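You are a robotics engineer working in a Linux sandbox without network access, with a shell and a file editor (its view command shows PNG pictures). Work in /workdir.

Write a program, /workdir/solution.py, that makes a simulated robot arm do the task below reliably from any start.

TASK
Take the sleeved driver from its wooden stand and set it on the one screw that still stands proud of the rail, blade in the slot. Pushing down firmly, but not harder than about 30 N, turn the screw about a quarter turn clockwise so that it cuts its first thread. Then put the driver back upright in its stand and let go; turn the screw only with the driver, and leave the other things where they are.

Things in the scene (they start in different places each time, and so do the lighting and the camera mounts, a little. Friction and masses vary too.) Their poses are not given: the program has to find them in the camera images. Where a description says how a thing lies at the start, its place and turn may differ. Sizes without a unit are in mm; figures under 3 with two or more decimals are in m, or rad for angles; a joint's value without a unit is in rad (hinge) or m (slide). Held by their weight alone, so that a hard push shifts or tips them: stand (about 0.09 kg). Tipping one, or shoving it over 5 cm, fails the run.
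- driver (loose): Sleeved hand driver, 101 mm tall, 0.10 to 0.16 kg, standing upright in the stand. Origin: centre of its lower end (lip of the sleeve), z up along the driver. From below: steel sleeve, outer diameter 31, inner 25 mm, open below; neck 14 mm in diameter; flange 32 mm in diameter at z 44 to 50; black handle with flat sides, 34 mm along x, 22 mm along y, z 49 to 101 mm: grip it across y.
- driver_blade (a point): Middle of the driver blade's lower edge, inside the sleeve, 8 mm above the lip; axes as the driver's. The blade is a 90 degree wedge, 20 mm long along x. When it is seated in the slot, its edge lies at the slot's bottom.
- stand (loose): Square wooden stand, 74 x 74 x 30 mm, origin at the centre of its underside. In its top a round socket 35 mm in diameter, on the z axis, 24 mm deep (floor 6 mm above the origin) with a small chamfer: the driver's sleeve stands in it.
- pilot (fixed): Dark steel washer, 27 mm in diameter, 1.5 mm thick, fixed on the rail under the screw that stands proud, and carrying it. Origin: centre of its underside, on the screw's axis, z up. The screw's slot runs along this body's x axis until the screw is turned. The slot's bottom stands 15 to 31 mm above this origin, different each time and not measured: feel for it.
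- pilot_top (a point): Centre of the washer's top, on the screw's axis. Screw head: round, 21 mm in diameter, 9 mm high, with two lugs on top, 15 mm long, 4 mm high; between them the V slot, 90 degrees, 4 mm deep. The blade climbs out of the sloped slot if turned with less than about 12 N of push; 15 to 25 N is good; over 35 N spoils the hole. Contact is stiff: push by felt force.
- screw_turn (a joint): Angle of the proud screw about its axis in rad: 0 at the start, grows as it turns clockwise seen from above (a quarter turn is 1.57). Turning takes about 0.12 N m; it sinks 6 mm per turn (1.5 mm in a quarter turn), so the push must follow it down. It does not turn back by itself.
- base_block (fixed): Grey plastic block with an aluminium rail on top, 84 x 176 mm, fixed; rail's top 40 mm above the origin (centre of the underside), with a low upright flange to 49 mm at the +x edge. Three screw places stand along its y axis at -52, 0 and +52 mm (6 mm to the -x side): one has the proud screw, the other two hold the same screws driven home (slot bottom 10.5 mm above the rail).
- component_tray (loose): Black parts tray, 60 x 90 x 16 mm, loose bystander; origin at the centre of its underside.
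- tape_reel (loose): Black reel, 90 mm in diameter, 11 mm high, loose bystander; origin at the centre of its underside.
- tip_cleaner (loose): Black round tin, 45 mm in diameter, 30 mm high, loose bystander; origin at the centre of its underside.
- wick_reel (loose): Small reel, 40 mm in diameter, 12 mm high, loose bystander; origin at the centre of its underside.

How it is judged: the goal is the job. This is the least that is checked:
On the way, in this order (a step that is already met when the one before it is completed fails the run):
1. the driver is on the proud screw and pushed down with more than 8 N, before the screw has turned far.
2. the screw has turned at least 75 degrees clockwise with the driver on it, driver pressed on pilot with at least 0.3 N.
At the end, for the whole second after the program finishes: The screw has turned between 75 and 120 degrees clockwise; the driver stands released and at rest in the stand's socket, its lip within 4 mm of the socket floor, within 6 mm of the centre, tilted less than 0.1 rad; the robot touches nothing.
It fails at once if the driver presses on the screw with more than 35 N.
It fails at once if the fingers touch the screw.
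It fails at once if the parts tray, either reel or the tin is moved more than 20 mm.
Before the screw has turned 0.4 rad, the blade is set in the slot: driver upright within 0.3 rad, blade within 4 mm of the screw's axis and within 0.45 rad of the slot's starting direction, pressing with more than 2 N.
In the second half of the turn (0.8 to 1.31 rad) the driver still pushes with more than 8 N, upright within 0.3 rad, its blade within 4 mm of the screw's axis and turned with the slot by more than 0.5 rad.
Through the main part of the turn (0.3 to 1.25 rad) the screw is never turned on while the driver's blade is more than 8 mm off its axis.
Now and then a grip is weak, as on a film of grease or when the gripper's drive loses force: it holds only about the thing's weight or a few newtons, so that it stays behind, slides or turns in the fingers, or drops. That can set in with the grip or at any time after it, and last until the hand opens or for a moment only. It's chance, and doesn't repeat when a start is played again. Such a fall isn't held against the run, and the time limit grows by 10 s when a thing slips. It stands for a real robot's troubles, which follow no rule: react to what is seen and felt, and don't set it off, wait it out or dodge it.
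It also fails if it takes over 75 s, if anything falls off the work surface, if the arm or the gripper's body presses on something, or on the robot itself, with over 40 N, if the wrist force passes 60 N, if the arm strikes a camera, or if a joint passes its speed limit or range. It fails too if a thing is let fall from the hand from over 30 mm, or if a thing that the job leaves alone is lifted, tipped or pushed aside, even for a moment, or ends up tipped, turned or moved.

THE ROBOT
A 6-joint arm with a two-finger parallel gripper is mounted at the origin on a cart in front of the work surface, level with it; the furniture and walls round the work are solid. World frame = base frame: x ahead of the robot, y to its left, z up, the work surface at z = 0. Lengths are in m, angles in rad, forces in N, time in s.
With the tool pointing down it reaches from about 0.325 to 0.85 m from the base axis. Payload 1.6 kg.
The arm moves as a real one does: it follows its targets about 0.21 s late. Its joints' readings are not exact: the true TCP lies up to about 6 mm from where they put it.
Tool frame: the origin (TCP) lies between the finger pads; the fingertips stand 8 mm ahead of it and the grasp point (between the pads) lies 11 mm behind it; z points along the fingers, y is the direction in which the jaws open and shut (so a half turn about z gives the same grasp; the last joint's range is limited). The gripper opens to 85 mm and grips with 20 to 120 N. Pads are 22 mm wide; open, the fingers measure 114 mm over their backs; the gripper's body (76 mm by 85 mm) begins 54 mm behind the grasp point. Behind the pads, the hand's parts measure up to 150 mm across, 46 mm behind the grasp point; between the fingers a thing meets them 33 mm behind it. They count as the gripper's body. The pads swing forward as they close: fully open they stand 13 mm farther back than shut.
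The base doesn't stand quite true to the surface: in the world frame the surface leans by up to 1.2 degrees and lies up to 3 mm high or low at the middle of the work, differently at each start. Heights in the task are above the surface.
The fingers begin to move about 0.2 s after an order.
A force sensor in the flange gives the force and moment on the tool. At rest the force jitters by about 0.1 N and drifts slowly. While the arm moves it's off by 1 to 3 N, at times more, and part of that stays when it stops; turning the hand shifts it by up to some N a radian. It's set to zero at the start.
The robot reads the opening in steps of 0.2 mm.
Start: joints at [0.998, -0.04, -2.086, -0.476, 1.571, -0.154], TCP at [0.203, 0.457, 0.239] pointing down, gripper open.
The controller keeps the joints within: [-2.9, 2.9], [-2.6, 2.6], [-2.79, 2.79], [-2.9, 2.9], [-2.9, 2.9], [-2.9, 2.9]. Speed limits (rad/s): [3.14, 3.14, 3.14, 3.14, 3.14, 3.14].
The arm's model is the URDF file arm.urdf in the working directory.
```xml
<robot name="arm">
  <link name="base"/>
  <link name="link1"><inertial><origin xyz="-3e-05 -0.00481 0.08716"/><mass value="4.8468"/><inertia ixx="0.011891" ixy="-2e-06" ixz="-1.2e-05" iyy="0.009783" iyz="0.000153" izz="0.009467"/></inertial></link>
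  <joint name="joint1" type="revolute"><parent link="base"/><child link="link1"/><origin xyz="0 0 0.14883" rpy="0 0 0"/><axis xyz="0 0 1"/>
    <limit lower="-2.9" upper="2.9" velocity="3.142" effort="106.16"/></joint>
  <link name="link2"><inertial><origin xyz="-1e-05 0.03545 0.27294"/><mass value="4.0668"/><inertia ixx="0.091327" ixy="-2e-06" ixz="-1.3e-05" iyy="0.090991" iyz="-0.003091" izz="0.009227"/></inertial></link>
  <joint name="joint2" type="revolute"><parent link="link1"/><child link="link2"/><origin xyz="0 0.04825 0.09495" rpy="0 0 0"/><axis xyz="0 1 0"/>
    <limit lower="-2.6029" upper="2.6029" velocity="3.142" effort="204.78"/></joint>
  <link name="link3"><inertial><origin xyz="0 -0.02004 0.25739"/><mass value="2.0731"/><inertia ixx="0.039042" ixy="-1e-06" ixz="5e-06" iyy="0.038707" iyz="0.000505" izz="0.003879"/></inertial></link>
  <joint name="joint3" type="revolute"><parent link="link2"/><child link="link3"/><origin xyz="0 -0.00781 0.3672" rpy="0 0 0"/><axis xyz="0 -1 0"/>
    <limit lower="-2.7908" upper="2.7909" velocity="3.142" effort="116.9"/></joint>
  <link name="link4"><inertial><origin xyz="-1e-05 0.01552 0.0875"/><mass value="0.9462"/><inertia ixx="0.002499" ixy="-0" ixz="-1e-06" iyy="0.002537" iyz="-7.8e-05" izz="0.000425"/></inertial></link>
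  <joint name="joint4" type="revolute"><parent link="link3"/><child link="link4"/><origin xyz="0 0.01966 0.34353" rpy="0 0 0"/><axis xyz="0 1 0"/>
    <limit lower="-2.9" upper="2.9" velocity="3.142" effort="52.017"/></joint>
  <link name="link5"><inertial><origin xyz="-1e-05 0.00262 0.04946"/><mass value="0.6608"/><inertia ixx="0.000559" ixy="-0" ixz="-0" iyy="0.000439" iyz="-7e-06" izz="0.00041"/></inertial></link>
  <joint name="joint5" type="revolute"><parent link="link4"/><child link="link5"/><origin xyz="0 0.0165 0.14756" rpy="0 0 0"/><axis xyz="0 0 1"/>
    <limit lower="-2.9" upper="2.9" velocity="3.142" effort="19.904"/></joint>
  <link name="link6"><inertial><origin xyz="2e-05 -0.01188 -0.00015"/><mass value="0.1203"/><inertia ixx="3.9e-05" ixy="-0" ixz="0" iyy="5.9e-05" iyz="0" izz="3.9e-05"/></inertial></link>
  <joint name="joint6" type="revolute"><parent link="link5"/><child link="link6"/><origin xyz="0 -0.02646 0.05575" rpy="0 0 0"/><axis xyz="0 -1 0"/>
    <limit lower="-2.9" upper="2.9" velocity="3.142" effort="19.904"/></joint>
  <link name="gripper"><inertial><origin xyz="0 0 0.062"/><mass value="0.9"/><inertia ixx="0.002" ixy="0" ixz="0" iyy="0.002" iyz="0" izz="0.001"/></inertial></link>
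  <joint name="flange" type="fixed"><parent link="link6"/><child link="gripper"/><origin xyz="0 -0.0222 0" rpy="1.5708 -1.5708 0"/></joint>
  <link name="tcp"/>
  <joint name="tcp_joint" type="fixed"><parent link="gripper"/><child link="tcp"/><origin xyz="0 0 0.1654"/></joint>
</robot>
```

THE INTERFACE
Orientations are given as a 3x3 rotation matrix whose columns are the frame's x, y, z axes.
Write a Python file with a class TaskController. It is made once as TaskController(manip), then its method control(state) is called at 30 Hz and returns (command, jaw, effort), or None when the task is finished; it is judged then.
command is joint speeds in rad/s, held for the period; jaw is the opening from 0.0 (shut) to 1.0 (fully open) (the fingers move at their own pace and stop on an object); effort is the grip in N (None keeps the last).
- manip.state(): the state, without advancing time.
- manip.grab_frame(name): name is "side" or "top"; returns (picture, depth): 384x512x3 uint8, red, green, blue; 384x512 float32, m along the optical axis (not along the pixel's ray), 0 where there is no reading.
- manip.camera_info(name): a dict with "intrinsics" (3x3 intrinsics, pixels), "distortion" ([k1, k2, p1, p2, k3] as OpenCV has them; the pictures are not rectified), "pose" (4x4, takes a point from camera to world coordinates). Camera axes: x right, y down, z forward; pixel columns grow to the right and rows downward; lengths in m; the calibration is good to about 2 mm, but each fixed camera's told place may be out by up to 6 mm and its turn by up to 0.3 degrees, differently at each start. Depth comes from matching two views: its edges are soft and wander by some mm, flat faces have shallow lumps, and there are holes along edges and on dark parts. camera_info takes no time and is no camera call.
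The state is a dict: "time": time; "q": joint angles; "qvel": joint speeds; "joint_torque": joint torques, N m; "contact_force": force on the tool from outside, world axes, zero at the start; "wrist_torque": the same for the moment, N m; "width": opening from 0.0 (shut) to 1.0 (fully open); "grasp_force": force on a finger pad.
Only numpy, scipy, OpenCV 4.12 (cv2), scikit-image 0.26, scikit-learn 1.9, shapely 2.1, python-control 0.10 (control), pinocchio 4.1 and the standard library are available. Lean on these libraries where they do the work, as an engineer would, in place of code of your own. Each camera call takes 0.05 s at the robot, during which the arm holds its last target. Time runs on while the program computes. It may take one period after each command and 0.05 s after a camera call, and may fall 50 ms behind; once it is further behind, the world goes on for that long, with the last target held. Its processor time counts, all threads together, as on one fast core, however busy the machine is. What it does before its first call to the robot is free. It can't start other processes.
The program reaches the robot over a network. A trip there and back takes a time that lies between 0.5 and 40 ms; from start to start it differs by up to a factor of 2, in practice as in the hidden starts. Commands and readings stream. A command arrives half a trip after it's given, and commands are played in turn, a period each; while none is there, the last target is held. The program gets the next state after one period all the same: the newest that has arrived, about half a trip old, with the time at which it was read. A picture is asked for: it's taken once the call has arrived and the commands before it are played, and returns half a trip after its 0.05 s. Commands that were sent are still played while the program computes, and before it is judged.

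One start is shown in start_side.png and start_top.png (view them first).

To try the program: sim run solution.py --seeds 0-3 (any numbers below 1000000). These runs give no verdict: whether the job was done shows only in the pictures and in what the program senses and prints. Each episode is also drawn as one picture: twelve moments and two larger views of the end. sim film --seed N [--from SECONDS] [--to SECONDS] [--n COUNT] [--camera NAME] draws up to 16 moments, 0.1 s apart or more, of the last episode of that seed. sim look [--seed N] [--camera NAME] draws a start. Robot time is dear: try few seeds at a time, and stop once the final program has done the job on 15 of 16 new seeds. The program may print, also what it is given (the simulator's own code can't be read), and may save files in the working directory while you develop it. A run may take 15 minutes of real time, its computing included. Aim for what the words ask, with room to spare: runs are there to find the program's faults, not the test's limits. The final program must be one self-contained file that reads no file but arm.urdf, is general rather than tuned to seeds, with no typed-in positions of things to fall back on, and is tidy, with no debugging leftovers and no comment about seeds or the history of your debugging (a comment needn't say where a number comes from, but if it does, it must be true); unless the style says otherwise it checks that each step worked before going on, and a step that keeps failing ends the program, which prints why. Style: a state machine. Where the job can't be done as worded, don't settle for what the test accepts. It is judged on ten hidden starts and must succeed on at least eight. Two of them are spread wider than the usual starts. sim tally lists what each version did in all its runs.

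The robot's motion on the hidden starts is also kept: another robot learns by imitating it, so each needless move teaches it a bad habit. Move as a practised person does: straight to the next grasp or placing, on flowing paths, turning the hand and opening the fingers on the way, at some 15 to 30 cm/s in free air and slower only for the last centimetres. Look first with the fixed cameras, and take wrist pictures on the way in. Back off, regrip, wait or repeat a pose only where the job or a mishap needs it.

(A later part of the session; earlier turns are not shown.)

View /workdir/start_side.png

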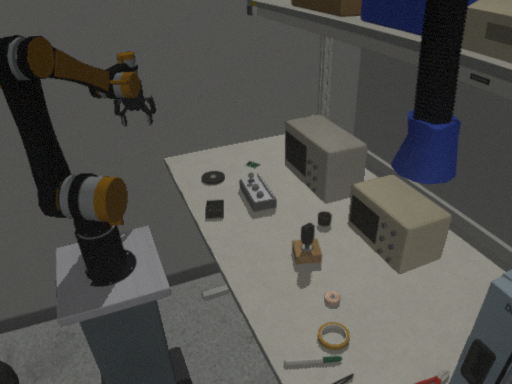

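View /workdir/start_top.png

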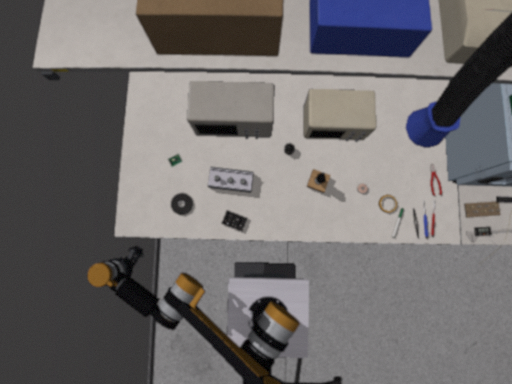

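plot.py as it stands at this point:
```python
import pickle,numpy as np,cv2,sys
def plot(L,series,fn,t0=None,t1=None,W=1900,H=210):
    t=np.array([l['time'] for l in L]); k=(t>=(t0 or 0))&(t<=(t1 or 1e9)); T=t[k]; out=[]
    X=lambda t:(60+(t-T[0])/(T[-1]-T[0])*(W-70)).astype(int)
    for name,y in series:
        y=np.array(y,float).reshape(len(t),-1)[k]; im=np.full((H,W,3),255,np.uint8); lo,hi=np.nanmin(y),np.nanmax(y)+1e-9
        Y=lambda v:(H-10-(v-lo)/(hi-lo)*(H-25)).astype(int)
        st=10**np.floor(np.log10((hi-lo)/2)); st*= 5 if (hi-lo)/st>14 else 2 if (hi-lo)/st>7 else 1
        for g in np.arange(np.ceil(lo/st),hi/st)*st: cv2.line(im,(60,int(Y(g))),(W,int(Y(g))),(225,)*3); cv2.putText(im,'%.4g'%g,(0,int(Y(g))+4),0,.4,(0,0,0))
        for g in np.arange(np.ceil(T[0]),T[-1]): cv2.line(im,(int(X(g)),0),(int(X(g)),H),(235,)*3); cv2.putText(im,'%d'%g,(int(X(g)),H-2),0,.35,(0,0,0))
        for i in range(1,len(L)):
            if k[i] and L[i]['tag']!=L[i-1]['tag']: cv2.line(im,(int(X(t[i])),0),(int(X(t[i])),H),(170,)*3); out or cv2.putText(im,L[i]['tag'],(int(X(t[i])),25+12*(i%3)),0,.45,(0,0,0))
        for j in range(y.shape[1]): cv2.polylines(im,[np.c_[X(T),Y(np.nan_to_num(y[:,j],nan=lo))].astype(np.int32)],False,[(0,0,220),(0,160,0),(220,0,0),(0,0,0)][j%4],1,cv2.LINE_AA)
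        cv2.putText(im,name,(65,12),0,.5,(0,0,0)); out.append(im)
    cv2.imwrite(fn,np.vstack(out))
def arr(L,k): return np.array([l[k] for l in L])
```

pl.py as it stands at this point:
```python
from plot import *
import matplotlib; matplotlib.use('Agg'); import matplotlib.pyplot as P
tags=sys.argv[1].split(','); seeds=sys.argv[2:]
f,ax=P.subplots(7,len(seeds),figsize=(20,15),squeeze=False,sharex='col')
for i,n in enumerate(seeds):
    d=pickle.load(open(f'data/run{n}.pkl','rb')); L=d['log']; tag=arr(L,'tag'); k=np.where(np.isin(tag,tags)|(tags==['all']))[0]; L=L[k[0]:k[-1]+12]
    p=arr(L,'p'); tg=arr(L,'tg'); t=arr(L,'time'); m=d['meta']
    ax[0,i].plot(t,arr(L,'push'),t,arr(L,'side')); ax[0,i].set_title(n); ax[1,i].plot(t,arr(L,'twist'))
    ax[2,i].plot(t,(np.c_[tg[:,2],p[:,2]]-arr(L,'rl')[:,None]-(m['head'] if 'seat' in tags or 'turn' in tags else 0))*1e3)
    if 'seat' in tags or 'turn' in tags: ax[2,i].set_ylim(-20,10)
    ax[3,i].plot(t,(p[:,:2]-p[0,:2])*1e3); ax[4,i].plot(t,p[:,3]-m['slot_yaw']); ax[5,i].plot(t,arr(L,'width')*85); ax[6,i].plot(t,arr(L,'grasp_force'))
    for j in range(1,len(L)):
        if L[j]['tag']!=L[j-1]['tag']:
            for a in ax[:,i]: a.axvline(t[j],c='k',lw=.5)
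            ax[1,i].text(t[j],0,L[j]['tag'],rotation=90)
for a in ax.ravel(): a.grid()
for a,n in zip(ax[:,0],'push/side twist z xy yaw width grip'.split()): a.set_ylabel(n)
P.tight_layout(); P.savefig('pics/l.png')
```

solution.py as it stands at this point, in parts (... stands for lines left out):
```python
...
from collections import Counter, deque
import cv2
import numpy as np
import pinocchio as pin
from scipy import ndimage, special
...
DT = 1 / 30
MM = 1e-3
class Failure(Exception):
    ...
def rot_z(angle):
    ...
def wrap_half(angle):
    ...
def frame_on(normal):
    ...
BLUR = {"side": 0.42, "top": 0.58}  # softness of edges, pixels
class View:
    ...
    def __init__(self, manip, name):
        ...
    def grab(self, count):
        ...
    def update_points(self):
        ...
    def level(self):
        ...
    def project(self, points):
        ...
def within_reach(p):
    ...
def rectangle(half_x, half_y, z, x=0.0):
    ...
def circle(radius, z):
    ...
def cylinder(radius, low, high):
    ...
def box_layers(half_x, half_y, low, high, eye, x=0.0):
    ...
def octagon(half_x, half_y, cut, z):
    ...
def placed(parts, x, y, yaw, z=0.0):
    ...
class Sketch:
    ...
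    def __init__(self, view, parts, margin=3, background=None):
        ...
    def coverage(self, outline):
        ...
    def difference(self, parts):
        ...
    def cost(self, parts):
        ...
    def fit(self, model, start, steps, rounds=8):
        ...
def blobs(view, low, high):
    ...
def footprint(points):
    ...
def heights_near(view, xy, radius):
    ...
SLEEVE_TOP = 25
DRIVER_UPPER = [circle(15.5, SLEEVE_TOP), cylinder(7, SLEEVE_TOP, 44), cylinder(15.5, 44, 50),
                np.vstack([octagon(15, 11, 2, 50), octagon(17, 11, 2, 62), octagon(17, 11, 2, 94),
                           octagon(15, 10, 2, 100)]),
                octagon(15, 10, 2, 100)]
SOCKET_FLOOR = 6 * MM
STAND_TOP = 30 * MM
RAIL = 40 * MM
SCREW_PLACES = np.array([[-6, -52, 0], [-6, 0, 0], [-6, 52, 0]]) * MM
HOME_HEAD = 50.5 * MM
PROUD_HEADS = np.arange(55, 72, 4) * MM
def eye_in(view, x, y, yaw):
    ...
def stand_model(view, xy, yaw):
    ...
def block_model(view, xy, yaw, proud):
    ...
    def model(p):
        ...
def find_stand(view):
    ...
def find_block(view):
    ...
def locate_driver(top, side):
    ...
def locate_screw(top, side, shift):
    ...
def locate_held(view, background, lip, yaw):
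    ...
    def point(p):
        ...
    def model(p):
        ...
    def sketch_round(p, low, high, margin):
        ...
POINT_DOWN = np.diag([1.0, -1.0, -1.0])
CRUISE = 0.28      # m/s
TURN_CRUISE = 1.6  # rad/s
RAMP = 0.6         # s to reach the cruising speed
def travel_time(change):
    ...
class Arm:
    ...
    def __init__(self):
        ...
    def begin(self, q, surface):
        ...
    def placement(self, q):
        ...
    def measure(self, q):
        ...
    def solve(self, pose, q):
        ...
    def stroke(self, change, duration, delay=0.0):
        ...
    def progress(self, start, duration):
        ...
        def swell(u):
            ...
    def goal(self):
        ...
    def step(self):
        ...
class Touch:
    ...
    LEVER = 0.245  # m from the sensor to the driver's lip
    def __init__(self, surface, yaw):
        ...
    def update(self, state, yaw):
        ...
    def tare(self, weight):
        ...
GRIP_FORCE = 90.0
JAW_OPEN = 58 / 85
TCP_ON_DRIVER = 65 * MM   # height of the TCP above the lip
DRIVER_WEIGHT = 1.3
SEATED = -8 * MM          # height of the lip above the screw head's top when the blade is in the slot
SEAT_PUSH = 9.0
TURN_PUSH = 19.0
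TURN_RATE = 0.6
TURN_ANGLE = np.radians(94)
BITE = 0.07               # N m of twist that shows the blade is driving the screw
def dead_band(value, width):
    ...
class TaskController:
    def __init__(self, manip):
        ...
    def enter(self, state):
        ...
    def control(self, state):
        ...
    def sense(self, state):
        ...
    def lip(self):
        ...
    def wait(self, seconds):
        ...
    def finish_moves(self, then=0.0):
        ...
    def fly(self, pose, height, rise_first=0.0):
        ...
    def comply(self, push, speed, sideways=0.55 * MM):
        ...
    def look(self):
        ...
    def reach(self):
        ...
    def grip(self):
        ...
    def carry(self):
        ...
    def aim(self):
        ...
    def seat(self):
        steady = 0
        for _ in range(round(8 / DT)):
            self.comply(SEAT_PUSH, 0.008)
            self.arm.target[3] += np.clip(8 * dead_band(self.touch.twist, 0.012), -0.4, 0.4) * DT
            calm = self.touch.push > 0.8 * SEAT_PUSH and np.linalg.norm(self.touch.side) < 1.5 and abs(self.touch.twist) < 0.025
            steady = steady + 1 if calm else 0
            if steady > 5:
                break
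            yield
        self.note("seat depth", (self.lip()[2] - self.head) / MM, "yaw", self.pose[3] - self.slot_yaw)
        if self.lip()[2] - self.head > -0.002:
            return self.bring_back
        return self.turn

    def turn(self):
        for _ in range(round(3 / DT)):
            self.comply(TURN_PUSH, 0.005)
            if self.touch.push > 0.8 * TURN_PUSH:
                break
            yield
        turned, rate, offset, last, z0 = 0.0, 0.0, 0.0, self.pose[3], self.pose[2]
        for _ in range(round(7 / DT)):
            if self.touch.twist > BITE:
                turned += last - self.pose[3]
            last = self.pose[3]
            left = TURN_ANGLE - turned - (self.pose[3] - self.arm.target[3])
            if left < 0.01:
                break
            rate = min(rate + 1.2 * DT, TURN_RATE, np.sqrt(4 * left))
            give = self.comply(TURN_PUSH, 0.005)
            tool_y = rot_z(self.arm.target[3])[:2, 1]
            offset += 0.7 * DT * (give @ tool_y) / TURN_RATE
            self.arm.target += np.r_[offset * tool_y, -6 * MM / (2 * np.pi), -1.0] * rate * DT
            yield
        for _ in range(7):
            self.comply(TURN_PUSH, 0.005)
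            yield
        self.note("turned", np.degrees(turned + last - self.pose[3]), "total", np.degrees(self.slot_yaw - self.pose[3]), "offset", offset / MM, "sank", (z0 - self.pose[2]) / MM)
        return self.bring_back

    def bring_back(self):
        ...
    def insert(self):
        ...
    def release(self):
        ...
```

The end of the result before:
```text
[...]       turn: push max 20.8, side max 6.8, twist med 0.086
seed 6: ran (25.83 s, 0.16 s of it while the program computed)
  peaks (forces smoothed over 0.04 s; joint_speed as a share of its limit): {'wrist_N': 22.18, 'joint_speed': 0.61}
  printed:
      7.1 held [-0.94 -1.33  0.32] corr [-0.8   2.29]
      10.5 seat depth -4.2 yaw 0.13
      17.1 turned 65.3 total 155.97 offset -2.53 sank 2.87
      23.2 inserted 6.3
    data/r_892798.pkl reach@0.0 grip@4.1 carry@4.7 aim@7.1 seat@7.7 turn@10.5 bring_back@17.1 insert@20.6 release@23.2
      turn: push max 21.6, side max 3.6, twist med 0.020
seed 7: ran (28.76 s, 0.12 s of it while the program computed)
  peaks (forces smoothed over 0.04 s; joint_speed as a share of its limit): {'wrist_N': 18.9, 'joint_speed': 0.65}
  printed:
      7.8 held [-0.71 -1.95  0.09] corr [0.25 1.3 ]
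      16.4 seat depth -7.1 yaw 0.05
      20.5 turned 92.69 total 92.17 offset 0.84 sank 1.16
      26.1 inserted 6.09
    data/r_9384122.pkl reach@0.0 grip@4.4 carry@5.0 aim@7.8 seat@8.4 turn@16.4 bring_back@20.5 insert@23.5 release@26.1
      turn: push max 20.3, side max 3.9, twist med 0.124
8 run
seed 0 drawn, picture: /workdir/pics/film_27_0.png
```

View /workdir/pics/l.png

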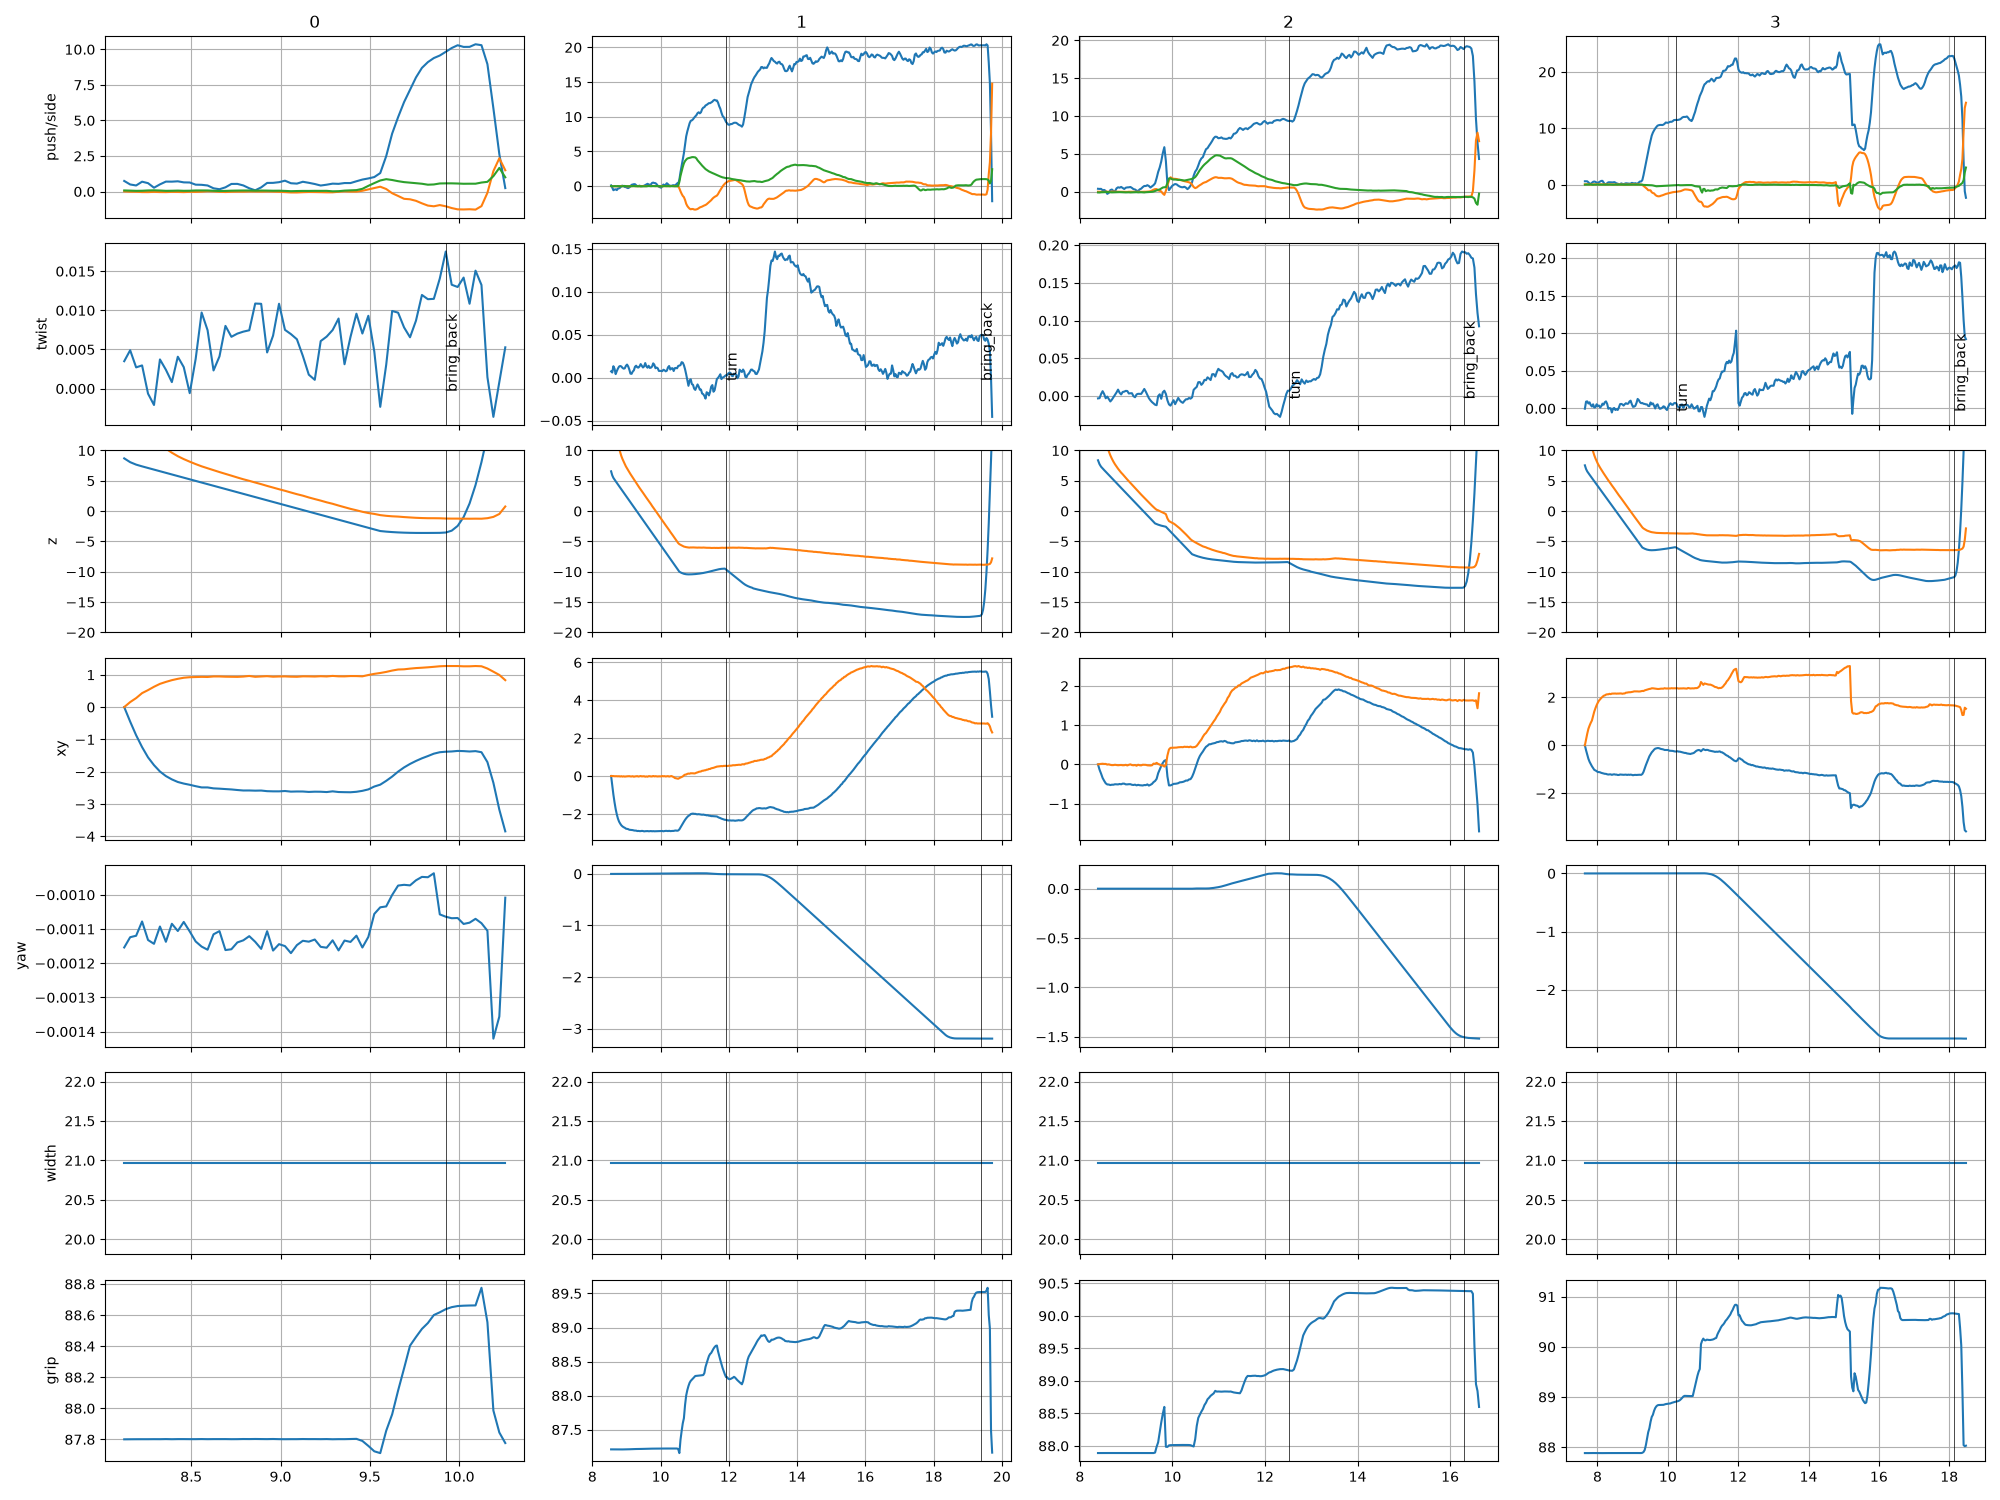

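```bash
cd /workdir; python3 pl.py seat,turn 4 5 6 7; cat > a5.py <<'E'
from plot import *
import matplotlib; matplotlib.use('Agg'); import matplotlib.pyplot as P
f,ax=P.subplots(4,7,figsize=(21,13))
for i,n in enumerate(range(1,8)):
    d=pickle.load(open(f'data/run{n}.pkl','rb')); L=d['log']; tag=arr(L,'tag'); p=arr(L,'p'); M=arr(L,'wrist_torque'); F=arr(L,'contact_force')
    for t,c in(('reach','b'),('carry','g'),('bring_back','r'),('turn','k')):
        k=np.where(tag==t)[0][15:]; ax[0,i].plot(p[k,3],M[k,2],c+'.',ms=3)
        if t!='turn': ax[1,i].plot(p[k,3],M[k,0],c+'.',ms=3);ax[2,i].plot(p[k,3],M[k,1],c+'.',ms=3);ax[3,i].plot(p[k,3],F[k,2],c+'.',ms=3)
for a in ax.ravel(): a.grid()
P.tight_layout(); P.savefig('pics/b.png')
E
python3 a5.py
```

View /workdir/pics/l.png

View /workdir/pics/b.png

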